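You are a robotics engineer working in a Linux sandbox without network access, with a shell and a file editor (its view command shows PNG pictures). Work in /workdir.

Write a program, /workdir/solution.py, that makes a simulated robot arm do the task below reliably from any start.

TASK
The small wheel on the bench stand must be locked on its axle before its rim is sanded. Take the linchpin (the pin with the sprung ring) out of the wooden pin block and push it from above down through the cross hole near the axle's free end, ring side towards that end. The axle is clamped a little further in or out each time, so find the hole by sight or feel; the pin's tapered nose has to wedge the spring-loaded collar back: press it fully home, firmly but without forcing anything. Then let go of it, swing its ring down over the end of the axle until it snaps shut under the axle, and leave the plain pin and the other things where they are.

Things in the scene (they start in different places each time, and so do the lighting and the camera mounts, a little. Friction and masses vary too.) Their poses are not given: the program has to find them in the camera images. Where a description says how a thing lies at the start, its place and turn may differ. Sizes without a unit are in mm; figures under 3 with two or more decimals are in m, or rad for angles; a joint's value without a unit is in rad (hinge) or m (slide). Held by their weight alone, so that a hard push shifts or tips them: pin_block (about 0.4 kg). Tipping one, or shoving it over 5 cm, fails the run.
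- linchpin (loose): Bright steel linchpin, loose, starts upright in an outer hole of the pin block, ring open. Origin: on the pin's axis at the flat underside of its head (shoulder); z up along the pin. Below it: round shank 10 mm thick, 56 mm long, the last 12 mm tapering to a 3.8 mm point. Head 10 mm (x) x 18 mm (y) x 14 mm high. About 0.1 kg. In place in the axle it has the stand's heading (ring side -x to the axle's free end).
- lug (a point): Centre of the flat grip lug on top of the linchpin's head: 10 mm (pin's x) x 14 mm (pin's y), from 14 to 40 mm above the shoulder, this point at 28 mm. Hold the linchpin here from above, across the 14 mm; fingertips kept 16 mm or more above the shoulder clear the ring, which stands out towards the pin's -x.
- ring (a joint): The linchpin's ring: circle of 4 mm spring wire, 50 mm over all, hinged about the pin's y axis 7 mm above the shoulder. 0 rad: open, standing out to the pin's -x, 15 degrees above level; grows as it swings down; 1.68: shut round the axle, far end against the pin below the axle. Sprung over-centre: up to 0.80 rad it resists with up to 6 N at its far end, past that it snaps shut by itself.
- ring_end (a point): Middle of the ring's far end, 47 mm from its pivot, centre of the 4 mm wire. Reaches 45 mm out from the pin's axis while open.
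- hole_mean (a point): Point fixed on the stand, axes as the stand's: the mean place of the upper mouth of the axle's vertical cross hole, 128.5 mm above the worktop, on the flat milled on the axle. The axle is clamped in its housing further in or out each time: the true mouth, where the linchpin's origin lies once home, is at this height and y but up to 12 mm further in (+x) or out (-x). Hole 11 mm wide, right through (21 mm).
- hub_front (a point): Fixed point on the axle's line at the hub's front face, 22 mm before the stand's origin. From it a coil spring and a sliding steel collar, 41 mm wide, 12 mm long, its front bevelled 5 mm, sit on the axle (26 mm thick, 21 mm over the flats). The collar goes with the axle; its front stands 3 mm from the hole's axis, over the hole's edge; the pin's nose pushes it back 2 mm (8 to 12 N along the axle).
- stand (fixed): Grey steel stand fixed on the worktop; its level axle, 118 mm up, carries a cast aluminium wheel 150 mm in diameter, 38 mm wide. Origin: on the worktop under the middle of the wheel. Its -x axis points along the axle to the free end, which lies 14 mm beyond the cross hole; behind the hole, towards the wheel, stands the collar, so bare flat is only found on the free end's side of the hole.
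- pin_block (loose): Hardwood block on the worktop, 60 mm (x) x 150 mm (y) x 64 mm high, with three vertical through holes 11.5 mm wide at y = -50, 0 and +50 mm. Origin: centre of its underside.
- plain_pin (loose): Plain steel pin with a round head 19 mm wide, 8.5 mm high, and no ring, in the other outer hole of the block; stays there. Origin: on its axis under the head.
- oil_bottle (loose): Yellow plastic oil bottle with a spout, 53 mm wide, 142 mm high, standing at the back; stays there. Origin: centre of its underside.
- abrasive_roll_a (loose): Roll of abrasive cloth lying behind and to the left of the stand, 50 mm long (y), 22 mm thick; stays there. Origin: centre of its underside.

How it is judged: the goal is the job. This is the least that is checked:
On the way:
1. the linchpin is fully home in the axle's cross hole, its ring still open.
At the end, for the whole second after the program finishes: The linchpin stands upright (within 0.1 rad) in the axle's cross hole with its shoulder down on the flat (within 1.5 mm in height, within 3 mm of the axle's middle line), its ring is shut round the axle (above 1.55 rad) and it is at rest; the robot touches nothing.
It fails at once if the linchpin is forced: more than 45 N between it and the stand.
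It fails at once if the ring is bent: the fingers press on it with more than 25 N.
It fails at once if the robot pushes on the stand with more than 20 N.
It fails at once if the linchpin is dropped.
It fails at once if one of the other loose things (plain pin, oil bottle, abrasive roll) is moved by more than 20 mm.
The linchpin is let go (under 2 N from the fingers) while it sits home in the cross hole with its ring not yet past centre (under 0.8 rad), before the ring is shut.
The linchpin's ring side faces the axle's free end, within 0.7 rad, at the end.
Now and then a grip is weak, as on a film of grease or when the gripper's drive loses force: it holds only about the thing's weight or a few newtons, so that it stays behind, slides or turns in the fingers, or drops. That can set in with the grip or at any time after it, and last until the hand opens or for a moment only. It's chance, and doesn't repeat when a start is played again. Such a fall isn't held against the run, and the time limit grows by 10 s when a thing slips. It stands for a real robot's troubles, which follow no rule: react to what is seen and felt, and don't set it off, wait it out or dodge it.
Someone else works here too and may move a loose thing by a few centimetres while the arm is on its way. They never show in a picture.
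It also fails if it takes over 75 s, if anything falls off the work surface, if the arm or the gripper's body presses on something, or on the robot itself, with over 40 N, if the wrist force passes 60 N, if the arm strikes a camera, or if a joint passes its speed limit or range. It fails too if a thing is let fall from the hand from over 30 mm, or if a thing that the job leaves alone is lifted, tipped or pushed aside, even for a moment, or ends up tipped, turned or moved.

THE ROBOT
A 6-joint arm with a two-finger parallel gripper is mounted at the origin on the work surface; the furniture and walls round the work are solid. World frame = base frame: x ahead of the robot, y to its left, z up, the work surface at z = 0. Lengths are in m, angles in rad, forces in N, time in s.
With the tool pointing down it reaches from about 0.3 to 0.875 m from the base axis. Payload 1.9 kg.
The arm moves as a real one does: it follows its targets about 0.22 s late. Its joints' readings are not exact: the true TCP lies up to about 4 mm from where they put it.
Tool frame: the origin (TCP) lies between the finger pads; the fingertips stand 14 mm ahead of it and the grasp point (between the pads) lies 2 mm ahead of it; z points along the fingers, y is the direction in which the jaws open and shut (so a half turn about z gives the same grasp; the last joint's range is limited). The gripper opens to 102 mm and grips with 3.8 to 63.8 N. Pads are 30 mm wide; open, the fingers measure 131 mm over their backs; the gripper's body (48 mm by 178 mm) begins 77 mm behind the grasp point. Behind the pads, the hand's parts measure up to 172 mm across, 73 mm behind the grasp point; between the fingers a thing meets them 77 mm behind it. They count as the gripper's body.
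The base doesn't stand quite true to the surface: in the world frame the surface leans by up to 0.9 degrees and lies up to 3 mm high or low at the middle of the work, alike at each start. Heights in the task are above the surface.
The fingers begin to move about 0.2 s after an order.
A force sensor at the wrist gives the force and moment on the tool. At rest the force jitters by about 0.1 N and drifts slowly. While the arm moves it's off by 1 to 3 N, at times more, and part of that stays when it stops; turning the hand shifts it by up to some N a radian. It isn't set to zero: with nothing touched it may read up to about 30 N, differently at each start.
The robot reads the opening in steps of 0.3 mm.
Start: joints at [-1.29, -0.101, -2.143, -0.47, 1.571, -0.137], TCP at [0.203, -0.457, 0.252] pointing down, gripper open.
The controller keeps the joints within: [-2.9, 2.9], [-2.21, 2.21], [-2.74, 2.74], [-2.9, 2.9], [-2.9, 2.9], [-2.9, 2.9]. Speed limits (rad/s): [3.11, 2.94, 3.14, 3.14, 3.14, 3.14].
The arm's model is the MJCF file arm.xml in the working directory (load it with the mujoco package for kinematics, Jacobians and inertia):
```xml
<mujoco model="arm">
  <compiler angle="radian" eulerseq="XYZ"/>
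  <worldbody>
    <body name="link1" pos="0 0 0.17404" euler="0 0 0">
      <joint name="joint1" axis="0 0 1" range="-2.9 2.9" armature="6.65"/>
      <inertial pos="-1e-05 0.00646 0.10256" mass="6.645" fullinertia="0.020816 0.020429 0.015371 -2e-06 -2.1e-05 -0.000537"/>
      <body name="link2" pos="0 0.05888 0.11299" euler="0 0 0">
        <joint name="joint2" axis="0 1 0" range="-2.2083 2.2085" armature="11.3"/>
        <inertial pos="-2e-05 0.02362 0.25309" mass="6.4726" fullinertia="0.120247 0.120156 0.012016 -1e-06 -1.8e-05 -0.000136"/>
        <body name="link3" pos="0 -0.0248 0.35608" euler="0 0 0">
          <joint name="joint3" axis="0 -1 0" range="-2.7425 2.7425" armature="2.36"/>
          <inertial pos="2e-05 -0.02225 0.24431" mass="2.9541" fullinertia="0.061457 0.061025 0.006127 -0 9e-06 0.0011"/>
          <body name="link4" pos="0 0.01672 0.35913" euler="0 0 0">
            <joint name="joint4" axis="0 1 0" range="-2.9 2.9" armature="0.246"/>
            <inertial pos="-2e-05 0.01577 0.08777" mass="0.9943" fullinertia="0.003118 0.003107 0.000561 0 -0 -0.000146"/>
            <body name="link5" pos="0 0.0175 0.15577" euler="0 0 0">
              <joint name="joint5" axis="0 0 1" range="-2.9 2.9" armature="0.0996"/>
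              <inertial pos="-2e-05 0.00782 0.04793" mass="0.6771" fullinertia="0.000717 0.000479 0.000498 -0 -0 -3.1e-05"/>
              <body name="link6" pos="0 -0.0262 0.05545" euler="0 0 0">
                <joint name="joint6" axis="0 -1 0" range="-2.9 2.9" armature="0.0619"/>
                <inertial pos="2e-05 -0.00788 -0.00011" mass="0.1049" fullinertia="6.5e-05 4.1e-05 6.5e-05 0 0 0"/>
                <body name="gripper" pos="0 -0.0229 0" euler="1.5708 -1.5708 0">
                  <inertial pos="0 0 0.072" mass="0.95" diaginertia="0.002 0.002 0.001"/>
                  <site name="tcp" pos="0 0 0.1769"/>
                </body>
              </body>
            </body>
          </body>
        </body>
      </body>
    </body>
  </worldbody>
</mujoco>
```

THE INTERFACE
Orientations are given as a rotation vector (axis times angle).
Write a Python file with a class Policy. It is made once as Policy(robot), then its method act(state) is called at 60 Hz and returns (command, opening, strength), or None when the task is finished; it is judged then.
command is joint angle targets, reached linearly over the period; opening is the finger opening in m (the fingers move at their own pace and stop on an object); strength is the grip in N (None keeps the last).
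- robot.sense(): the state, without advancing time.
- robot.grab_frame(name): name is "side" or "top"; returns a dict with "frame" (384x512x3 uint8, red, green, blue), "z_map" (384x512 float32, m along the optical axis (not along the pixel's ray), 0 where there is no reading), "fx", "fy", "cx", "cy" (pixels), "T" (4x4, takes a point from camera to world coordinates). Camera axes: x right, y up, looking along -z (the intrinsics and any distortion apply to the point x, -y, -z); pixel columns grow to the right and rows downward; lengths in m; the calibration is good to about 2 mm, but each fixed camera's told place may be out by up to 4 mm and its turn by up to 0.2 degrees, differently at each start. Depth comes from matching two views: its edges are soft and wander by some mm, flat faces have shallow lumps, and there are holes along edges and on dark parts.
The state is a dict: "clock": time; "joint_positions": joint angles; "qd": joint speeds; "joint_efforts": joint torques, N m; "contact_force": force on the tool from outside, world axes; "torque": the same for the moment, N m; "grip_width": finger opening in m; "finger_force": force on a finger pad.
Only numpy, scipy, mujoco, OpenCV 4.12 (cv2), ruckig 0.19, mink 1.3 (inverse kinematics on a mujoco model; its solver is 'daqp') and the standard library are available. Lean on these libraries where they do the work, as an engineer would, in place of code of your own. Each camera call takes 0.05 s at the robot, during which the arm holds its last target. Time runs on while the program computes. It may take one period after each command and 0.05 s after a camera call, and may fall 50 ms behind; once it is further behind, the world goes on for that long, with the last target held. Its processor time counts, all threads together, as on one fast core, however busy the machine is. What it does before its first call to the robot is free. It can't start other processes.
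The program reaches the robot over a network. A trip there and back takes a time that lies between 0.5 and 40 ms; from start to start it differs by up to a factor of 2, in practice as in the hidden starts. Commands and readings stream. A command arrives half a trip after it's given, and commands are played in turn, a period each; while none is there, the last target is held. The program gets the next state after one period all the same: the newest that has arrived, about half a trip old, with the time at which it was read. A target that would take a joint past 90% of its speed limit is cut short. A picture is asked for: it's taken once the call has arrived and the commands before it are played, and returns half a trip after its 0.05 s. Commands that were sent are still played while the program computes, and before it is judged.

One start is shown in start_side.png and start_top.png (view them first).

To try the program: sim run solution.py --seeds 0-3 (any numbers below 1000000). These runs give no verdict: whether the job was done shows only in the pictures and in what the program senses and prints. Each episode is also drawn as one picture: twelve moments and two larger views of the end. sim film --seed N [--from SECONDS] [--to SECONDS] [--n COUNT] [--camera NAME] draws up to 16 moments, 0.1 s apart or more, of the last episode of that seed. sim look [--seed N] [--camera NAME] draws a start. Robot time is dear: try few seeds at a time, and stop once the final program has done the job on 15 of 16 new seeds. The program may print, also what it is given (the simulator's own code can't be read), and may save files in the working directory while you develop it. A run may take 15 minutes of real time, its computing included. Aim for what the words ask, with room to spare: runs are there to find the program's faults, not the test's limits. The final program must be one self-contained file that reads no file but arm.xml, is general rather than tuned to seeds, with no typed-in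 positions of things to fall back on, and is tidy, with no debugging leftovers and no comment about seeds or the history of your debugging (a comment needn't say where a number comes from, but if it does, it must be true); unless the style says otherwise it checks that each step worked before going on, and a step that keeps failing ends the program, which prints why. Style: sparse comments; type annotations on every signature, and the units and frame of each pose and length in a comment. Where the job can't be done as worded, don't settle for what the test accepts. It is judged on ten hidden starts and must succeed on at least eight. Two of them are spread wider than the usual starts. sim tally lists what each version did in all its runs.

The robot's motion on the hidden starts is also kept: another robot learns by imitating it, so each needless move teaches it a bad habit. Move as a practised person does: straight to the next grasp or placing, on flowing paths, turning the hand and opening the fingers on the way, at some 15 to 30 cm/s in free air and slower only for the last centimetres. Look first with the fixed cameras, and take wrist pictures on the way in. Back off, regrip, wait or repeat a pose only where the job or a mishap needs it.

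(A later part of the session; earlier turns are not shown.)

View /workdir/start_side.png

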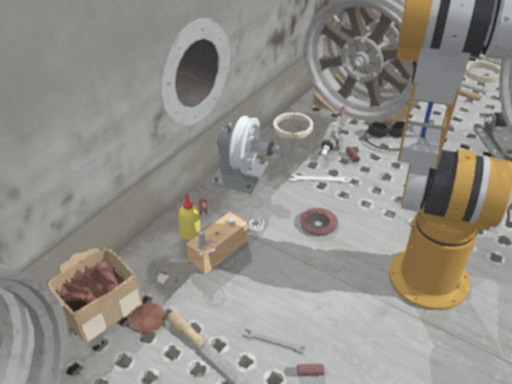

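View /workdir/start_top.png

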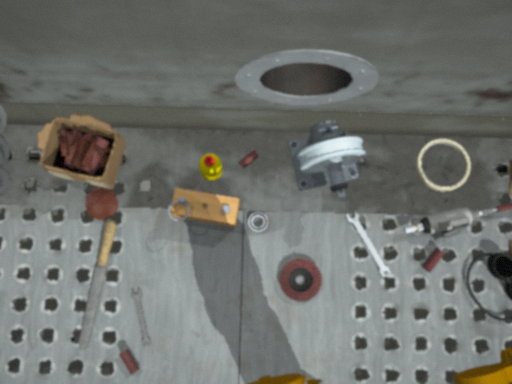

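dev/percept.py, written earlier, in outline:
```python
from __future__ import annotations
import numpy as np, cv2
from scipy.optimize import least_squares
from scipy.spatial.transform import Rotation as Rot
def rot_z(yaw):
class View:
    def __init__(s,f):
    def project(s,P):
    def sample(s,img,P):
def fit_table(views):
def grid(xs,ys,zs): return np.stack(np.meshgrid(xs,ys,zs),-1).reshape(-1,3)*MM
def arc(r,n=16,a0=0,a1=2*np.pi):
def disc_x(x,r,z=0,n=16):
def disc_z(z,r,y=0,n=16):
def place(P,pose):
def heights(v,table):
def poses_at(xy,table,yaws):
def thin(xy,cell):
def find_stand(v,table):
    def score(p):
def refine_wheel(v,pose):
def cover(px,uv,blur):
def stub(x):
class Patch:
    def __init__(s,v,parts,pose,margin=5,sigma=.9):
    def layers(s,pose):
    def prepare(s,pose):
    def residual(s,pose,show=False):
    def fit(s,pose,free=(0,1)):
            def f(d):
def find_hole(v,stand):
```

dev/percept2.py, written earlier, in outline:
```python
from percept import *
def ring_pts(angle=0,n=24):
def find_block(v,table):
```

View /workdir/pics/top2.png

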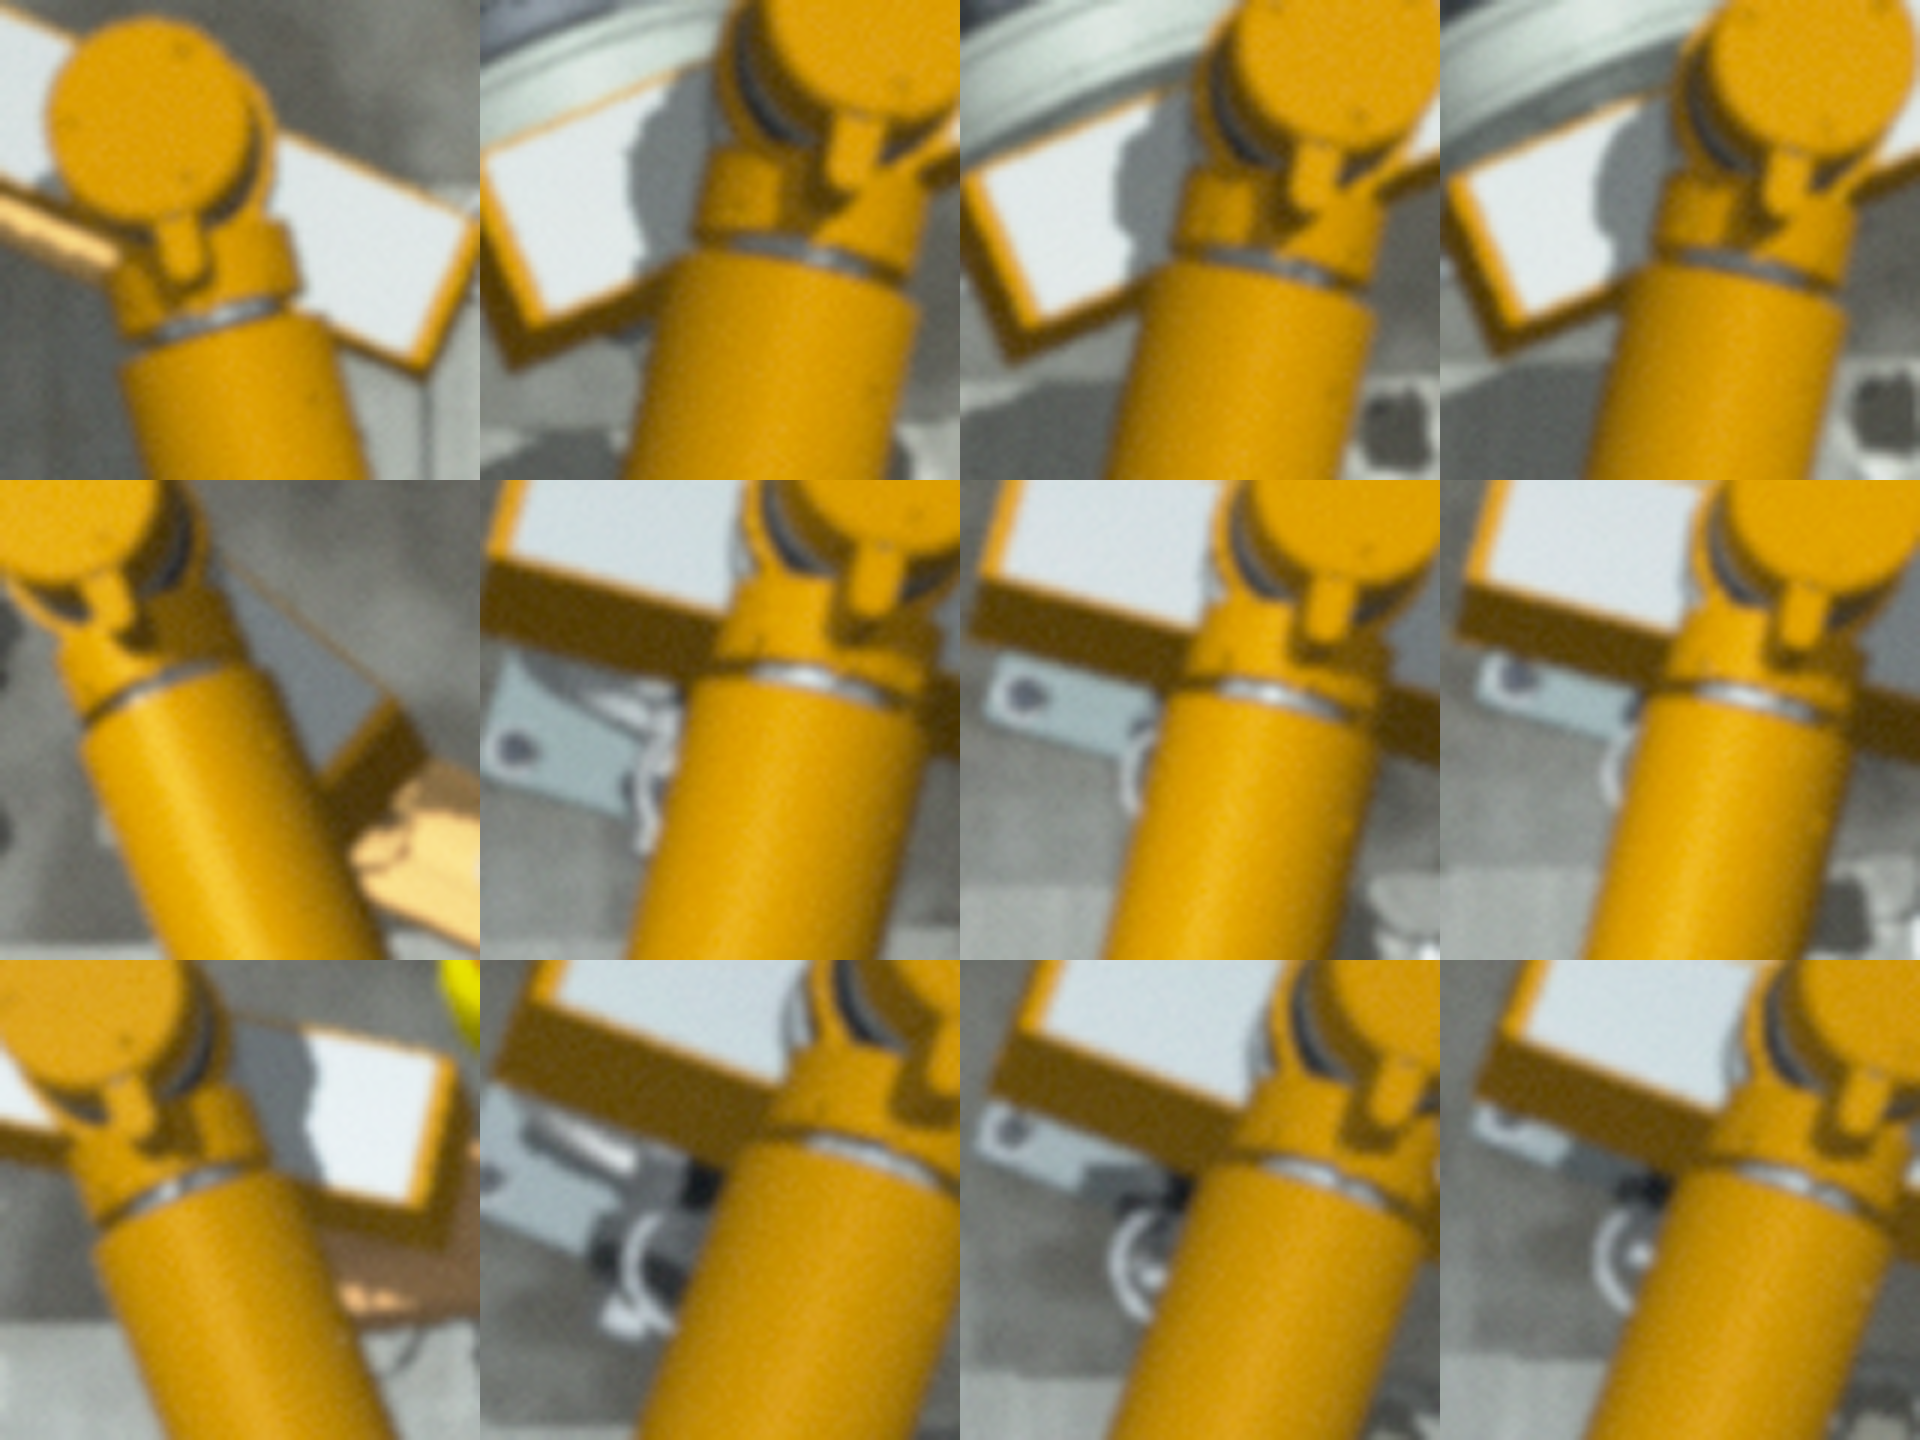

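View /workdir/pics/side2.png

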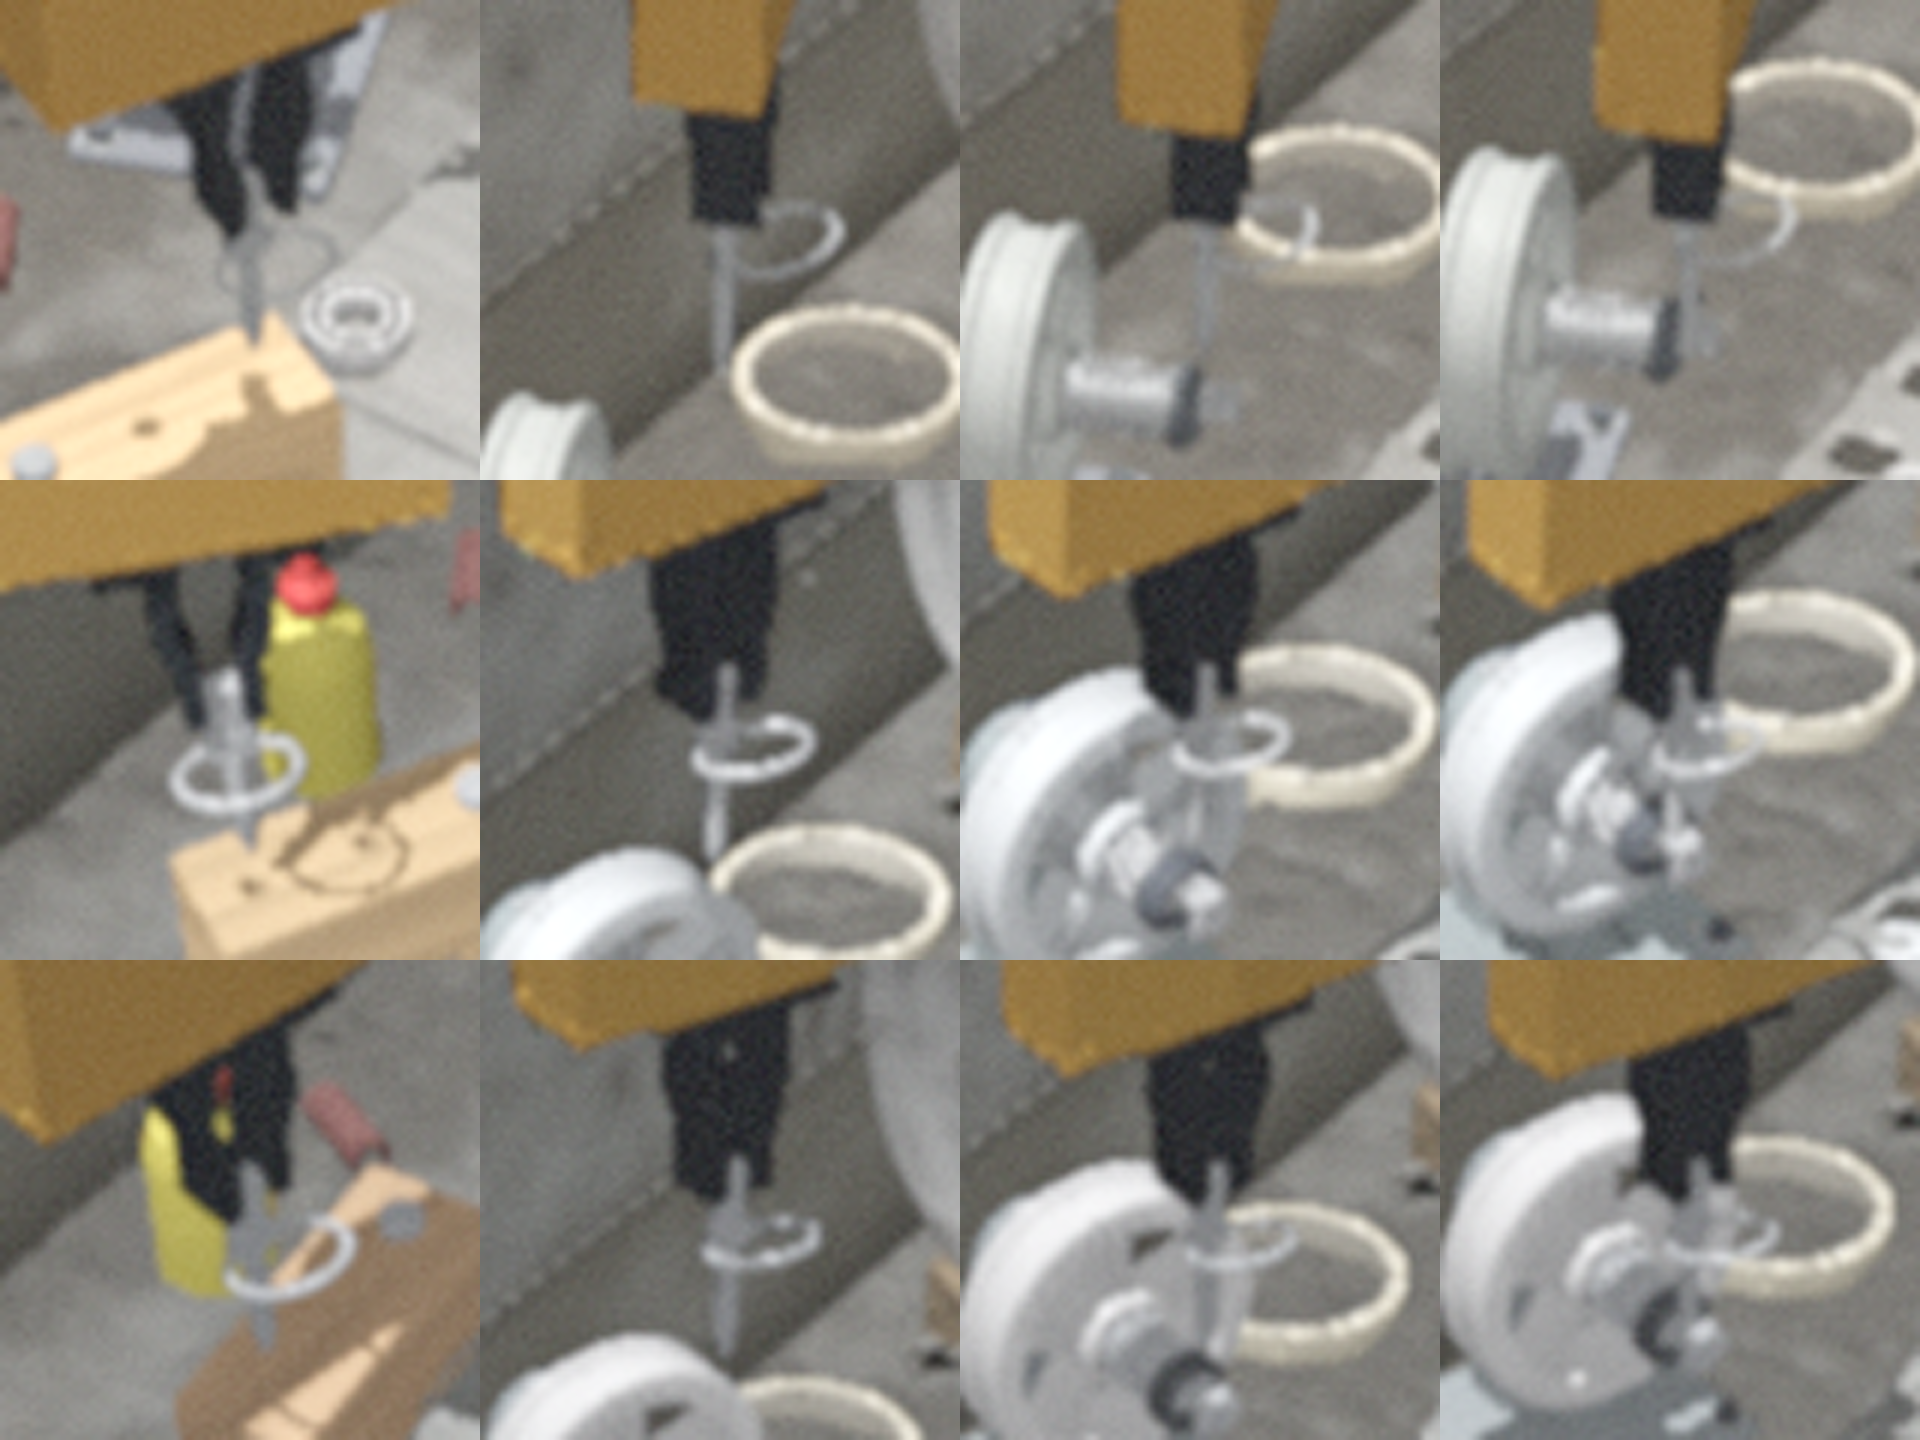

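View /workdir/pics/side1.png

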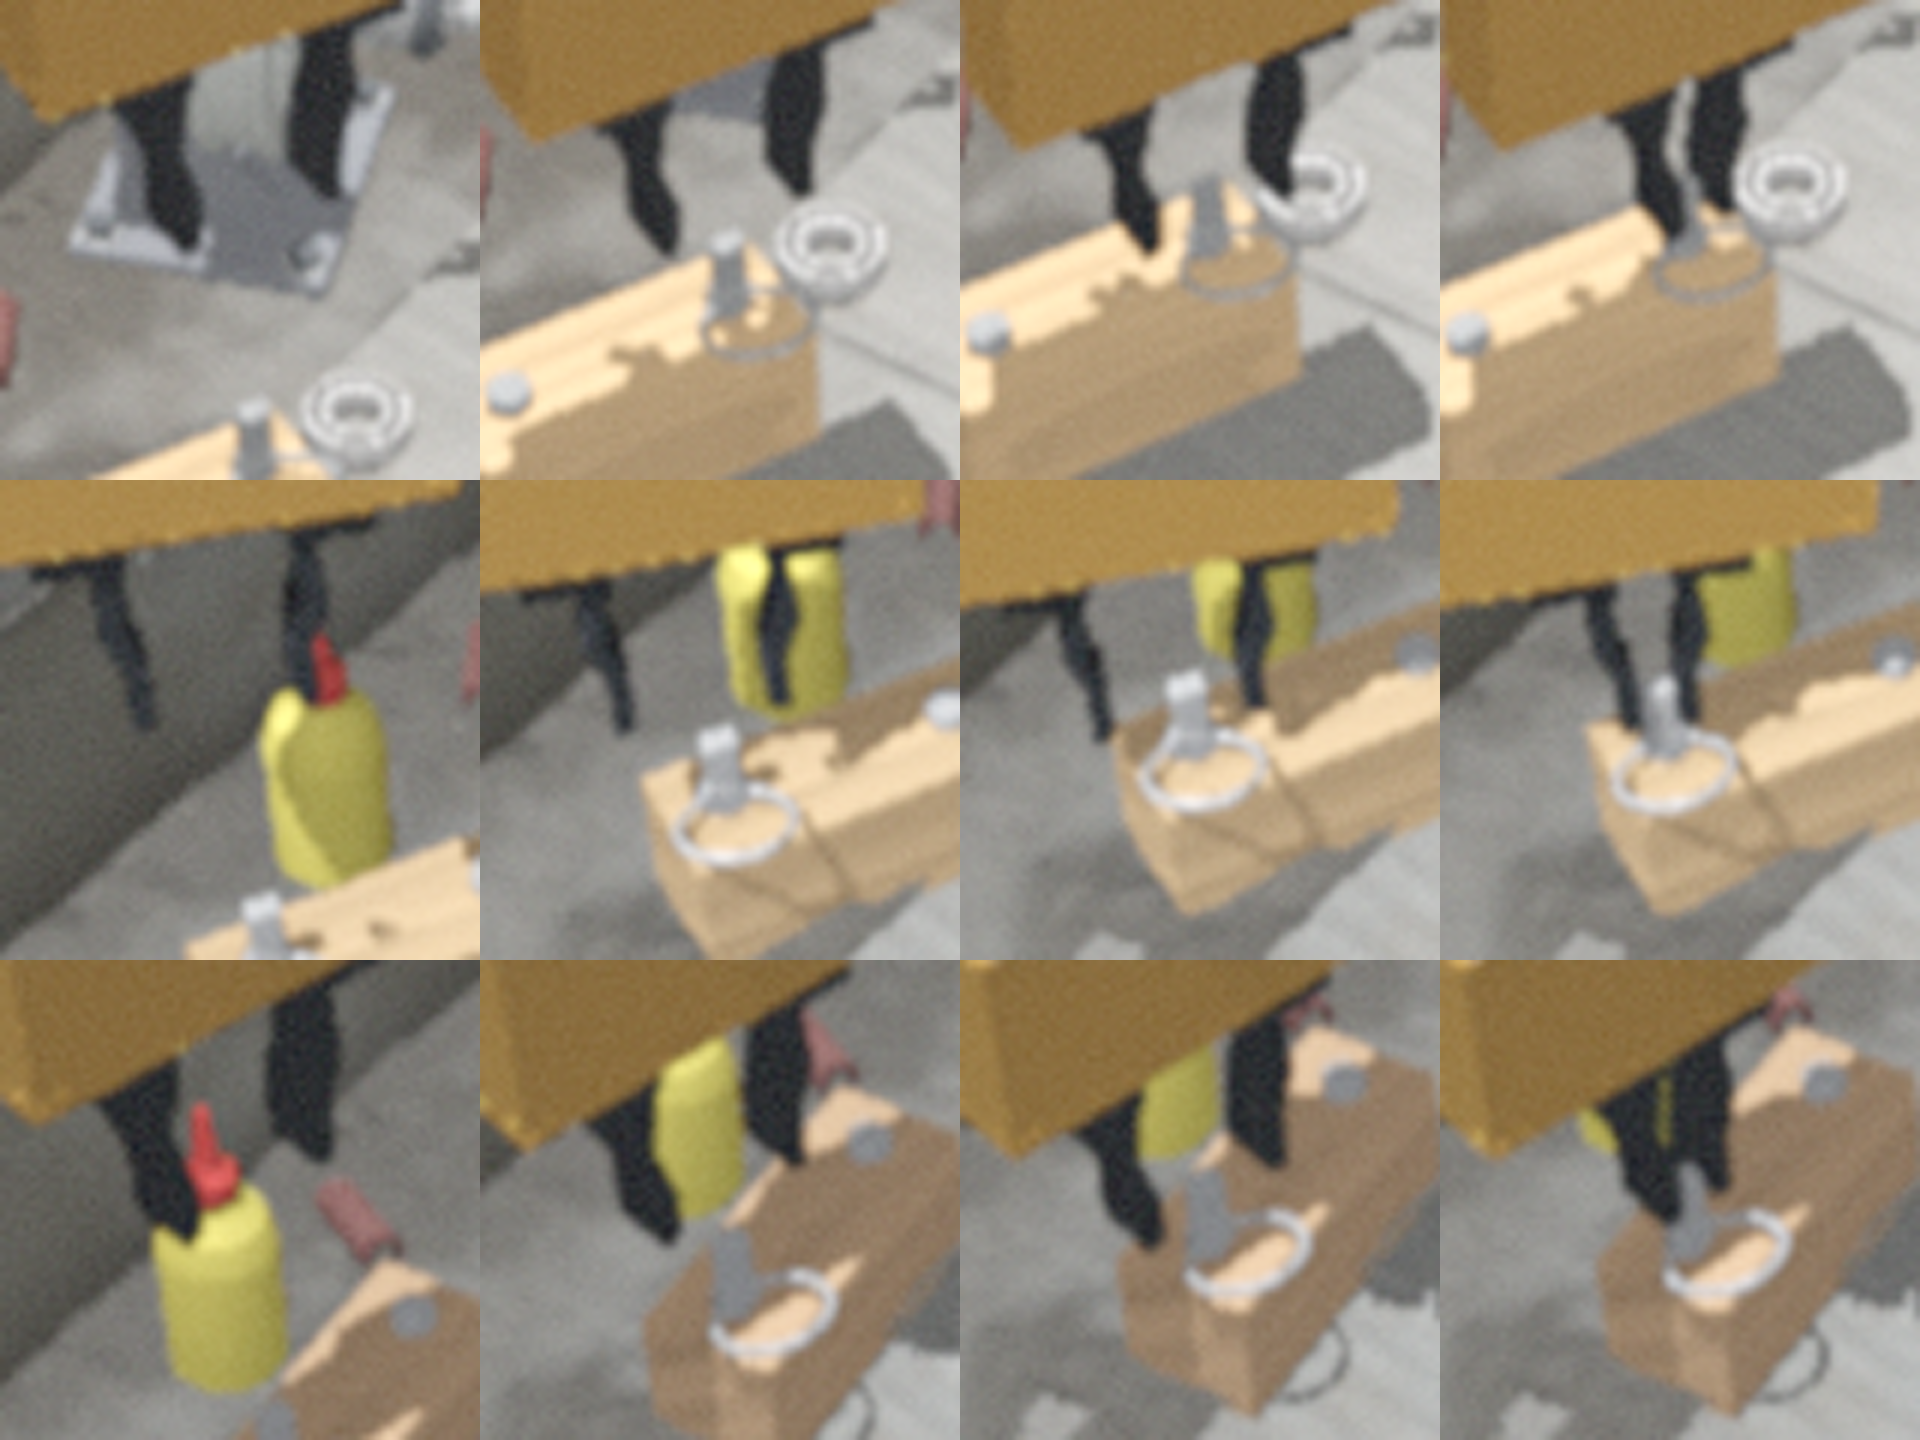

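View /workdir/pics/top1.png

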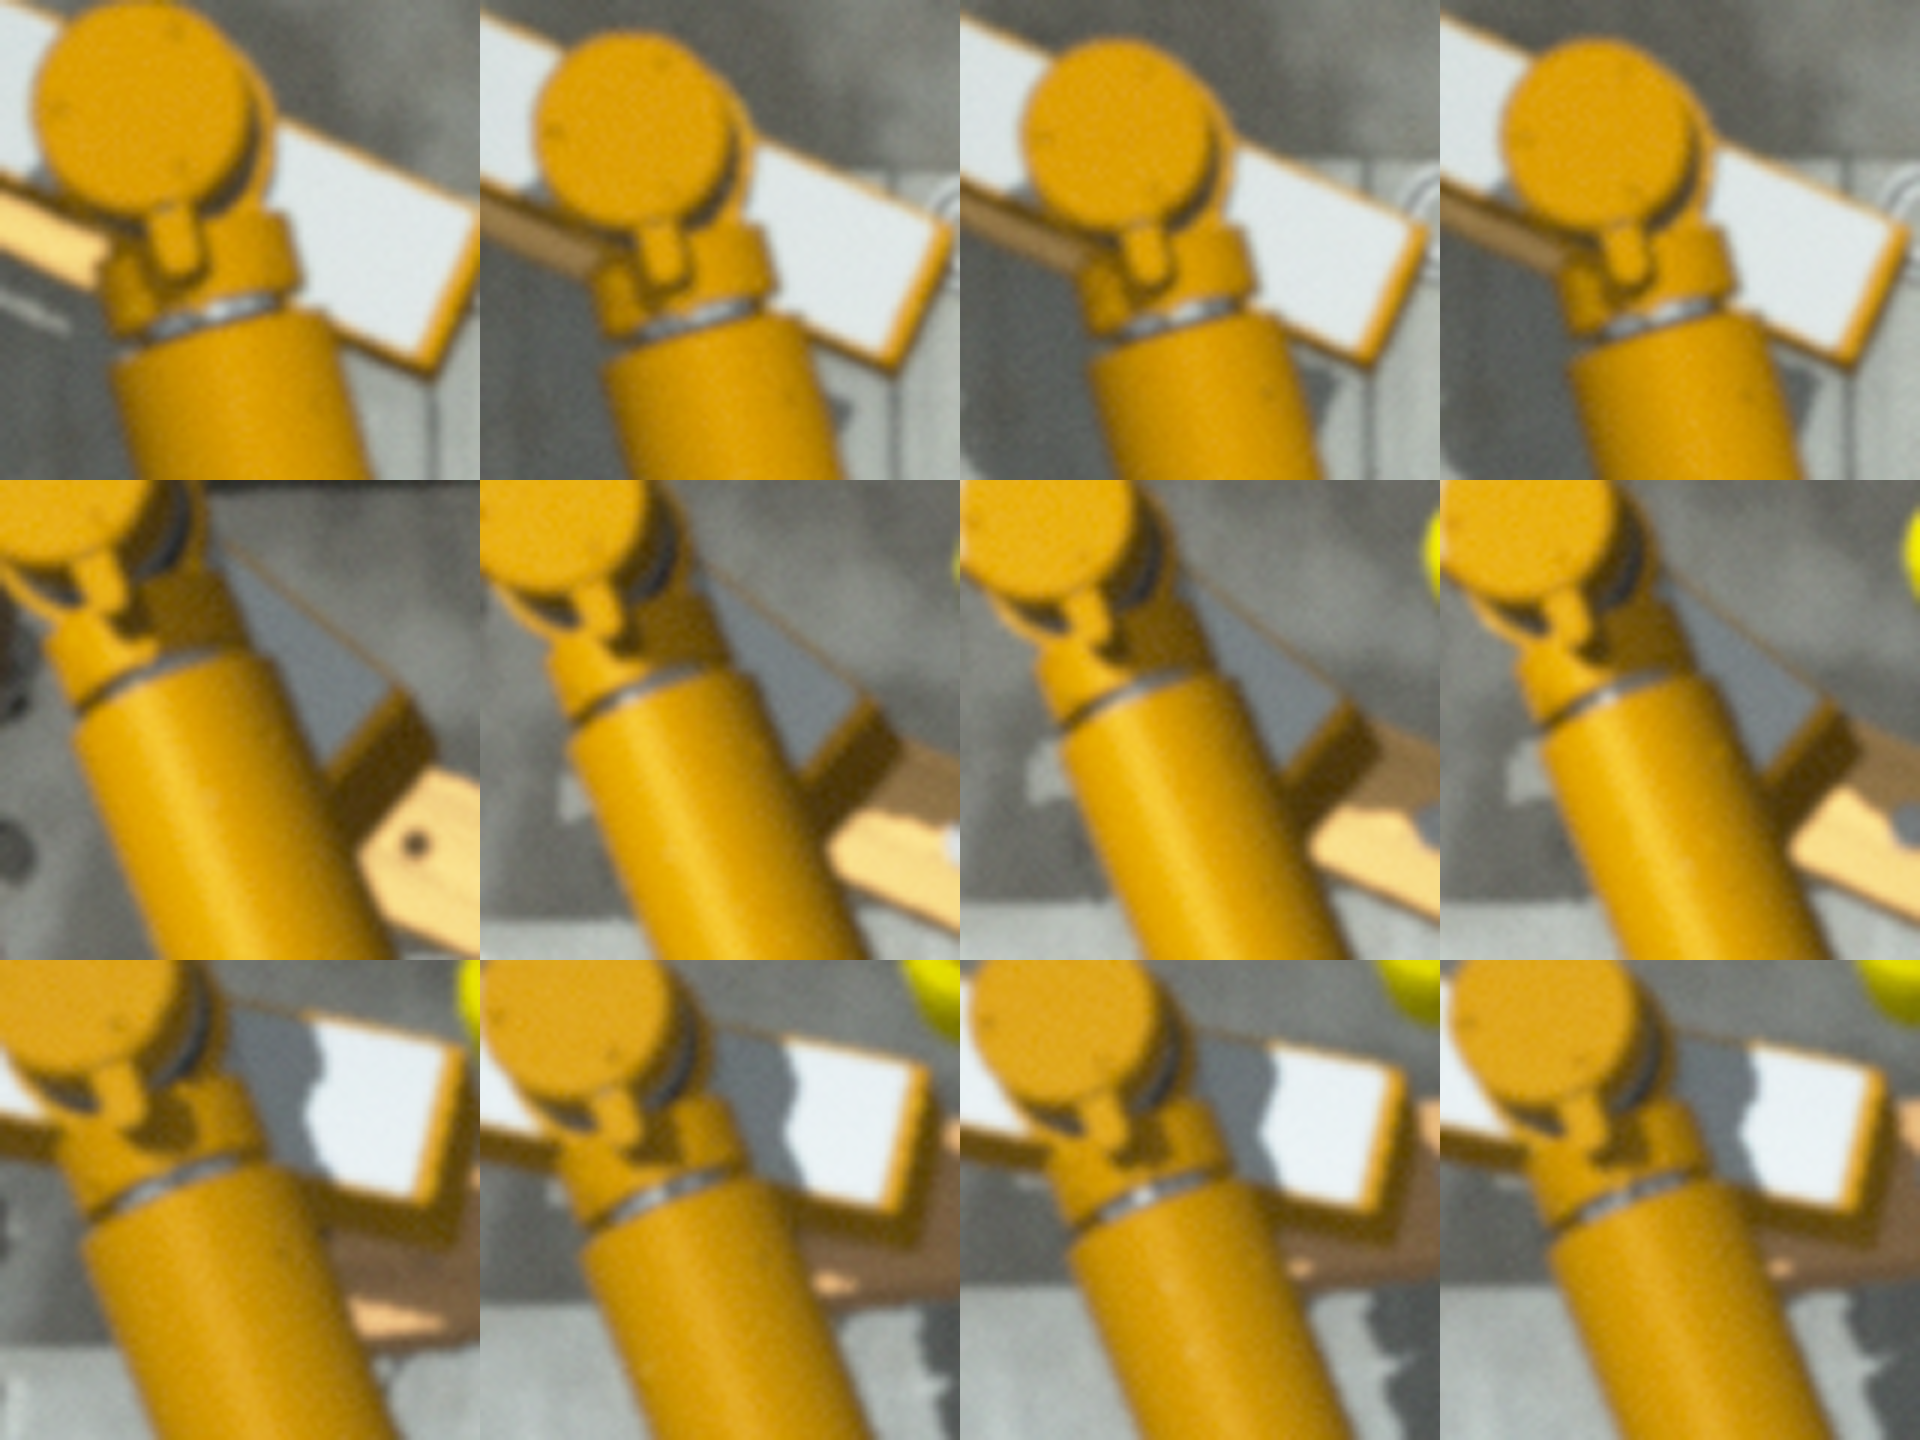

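```bash
cd /workdir; cat > dev/v4.py <<'E'
from percept import *
import pickle,glob
rows=[]
for cam in('top','side'):
  row=[]
  for fn,i in zip(sorted(glob.glob('data/e_*.pkl')),(7,2,7)):
    log,pics,info=pickle.load(open(fn,'rb'))
    tag,fr,st,cmd=pics[i]
    v=View(fr[cam]); u,w=v.project(cmd[:3]+[0,0,.13]).astype(int); r=64;S=5
    w=max(w,r)
    im=cv2.resize(fr[cam]['frame'][w-r:w+r,u-r:u+r,::-1],None,fx=S,fy=S,interpolation=cv2.INTER_CUBIC)
    def dr(P,c):
        q=((v.project(place(P,cmd))-[u-r,w-r]+.5)*S).astype(np.int32); cv2.polylines(im,[cv2.convexHull(q)],True,c)
    dr(grid([-24,24],[-89,89],[75]),(255,0,0));dr(grid([-24,24],[-89,89],[150]),(0,0,255));dr(disc_z(250,30),(0,255,0)); dr(grid([-15,15],[st['grip_width']*500],[-14,20]),(255,255,0));dr(grid([-15,15],[-st['grip_width']*500],[-14,20]),(255,255,0))
    row.append(im)
    if cam=='top':
        L=(v.cloud-cmd[:3])@rot_z(cmd[3])
        print('cap',np.nanmedian(L[(np.hypot(L[...,0],L[...,1])<.015)&(L[...,2]>.2)][:,2]),'plate',np.nanmedian(L[(abs(L[...,0])<.012)&(abs(abs(L[...,1])-.065)<.008)&(L[...,2]>.1)][:,2]))
  rows.append(np.hstack(row))
cv2.imwrite('pics/t.png',np.vstack(rows))
# lag model
log,pics,info=pickle.load(open(fn,'rb'))
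L=[l for l in log if l[0]=='go'][:40]
for l in L: print(round(l[1]['clock'],3),np.round((l[2][1]+.45682)*1e3,2),np.round((l[3][1]+.45682)*1e3,2))
print(pics[0][1]['top'].keys())
E
python dev/v4.py
```

View /workdir/pics/t.png

```text
cap 0.29364168813927194 plate 0.17907292507674444
cap 0.2922396413654639 plate 0.1957477635615299
cap 0.29438504668199494 plate 0.18059885827539324
0.0 -0.0 -0.01
0.35 0.04 -0.02
0.367 0.15 -0.01
0.383 0.36 -0.01
0.4 0.71 -0.02
0.417 1.23 -0.01
0.433 1.96 -0.02
0.45 2.93 -0.01
0.467 4.16 -0.01
0.483 5.65 -0.02
0.5 7.39 -0.02
0.517 9.39 -0.02
0.533 11.65 0.0
0.55 14.17 0.1
0.567 16.95 0.32
0.583 19.99 0.67
0.6 23.28 1.16
0.617 26.84 1.83
0.633 30.64 2.67
0.65 34.67 3.69
0.667 38.89 4.9
0.683 43.26 6.3
0.7 47.76 7.89
0.717 52.34 9.68
0.733 56.97 11.71
0.75 61.62 13.99
0.767 66.28 16.51
0.783 70.93 19.22
0.8 75.58 22.14
0.817 80.23 25.22
0.833 84.88 28.47
0.85 89.53 31.89
0.867 94.18 35.44
0.883 98.84 39.14
0.9 103.49 42.96
0.917 108.14 46.88
0.933 112.79 50.9
0.95 117.44 55.01
0.967 122.09 59.19
0.983 126.74 63.44
dict_keys(['frame', 'z_map', 'fx', 'fy', 'cx', 'cy', 'T'])
```

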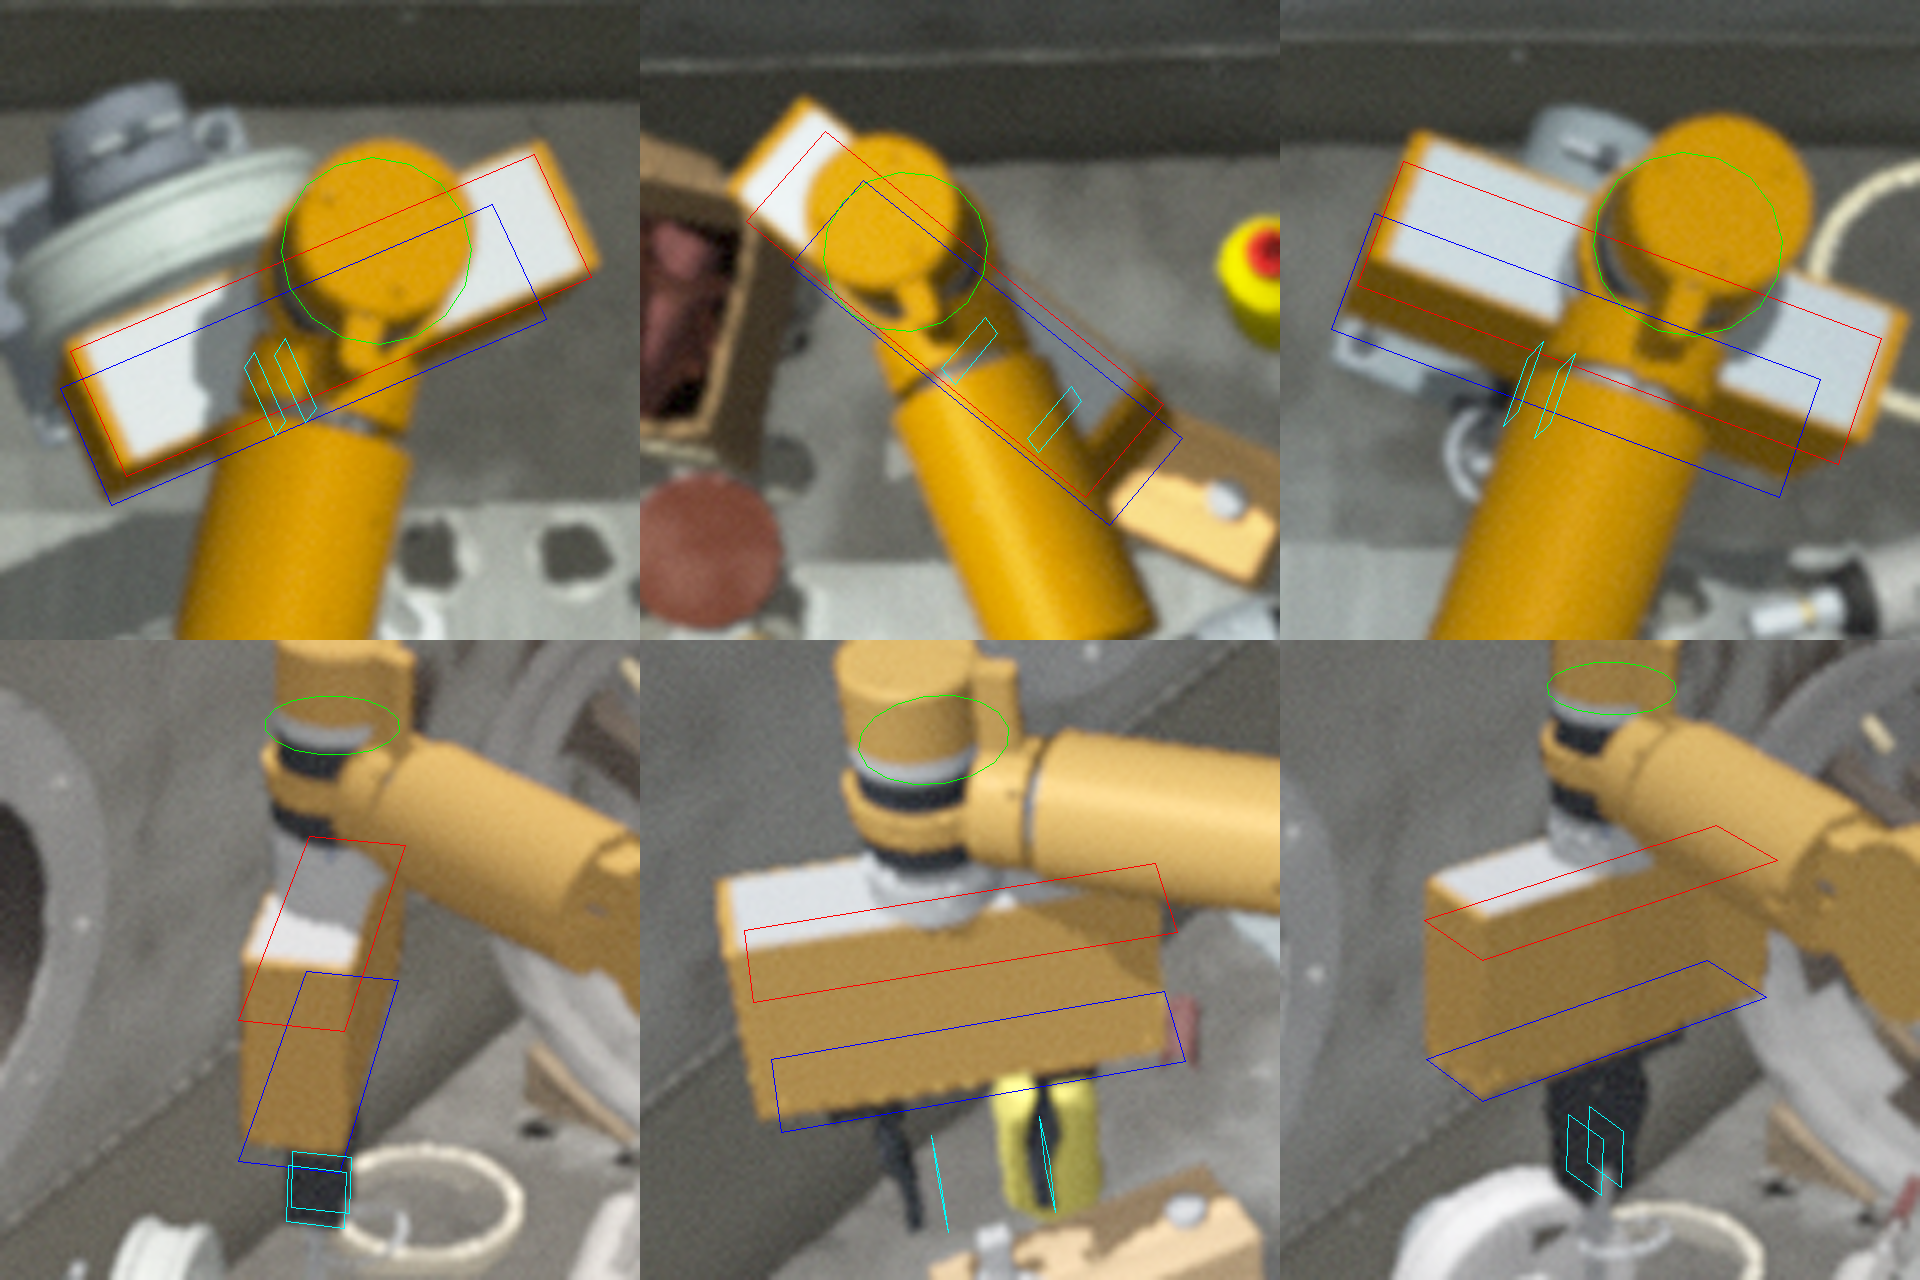

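```bash
cd /workdir; cat > dev/hand.py <<'E'
from percept2 import *
import pickle,glob,time
from scipy.optimize import minimize
np.set_printoptions(precision=2,suppress=True,linewidth=200)
def outline(uv,step=1.5):
    a=uv[cv2.convexHull(uv.astype(np.float32),returnPoints=False)[:,0]]; e=np.roll(a,-1,0)-a; L=np.linalg.norm(e,axis=1)
    s=np.arange(0,L.sum(),step); i=np.searchsorted(np.cumsum(L),s); t=(s-np.r_[0,np.cumsum(L)][i])/L[i]
    return a[i]+e[i]*t[:,None],np.c_[e[i,1],-e[i,0]]/L[i,None]
def pick(img,uv):
    return cv2.remap(img,uv.astype(np.float32),None,cv2.INTER_LINEAR,borderMode=cv2.BORDER_REPLICATE)
def orange(v):
    r,g,b=cv2.split(v.rgb); return (r-b)/(r+b+60)
def edges(v,pose,g):
    zb,zt,rc,zc,hx,hy=g
    box=v.project(place(grid([-hx,hx],[-hy,hy],[zb,zt]),pose)); p,n=outline(box)
    plate=v.project(place(grid([-30,30],[-82,82],[zt]),pose)); k=cover(p,plate,1)==0
    cap=v.project(place(np.vstack([disc_z(zc,rc,n=32),disc_z(zc-35,rc,n=32)]),pose)); p2,n2=outline(cap)
    k2=cover(p2,v.project(place(np.vstack([disc_z(zc-35,rc+8),disc_z(180,rc+8)]),pose)),1)==0
    return [(p[k],n[k]),(p2[k2],n2[k2])]
def shift(o,p,n):
    c=np.zeros(2)
    for span,st in((7,1),(1,.125)):
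        a=np.arange(-span,span+1e-6,st); d=c+np.stack(np.meshgrid(a,a),-1).reshape(-1,1,2)
        s=(pick(o,p+d-n)-pick(o,p+d+n)).mean(1); c=d[np.argmax(s),0]
    return c,s.max()
if __name__=='__main__':
    D=[]
    for fn in sorted(glob.glob('data/e_*.pkl')):
        log,pics,info=pickle.load(open(fn,'rb'))
        for tag,fr,st,cmd in pics[1:-1]:
            for cam in('top','side'):
                v=View(fr[cam]);D.append((fn,tag,cam,v,orange(v),cmd))
    g=np.array([79,177,26,293,24,89.])
    for it in range(5):
        S=[shift(o,*map(np.vstack,zip(*edges(v,c,g))))[0] for _,_,_,v,o,c in D]
        def f(g):
            t=0
            for (_,_,_,v,o,c),d in zip(D,S):
                for p,n in edges(v,c,g): t+=(pick(o,(p+d-n)[None])-pick(o,(p+d+n)[None])).mean()
            return -t
        for j in (0,2,3,4,5):
            a=np.linspace(-2,2,9); g[j]+=a[np.argmin([f(g+np.eye(6)[j]*x) for x in a])]
        print(g,f(g))
    for cam0 in('top','side'):
      for fn,tag,cam,v,o,c in D:
        if cam!=cam0: continue
        E=edges(v,c,g); print(fn,cam,tag,*shift(o,*map(np.vstack,zip(*E))),[shift(o,*e) [0] for e in E])
E
python dev/hand.py
```

```text
Traceback (most recent call last):
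  File "/workdir/dev/hand.py", line 42, in <module>
    a=np.linspace(-2,2,9); g[j]+=a[np.argmin([f(g+np.eye(6)[j]*x) for x in a])]
                                              ~^^^^^^^^^^^^^^^^^^
  File "/workdir/dev/hand.py", line 39, in f
    for p,n in edges(v,c,g): t+=(pick(o,(p+d-n)[None])-pick(o,(p+d+n)[None])).mean()
                                 ~~~~^^^^^^^^^^^^^^^^^
  File "/workdir/dev/hand.py", line 10, in pick
    return cv2.remap(img,uv.astype(np.float32),None,cv2.INTER_LINEAR,borderMode=cv2.BORDER_REPLICATE)
           ~~~~~~~~~^^^^^^^^^^^^^^^^^^^^^^^^^^^^^^^^^^^^^^^^^^^^^^^^^^^^^^^^^^^^^^^^^^^^^^^^^^^^^^^^^
cv2.error: OpenCV(4.12.0) /io/opencv/modules/imgproc/src/imgwarp.cpp:1703: error: (-215:Assertion failed) !_map1.empty() in function 'remap'
```

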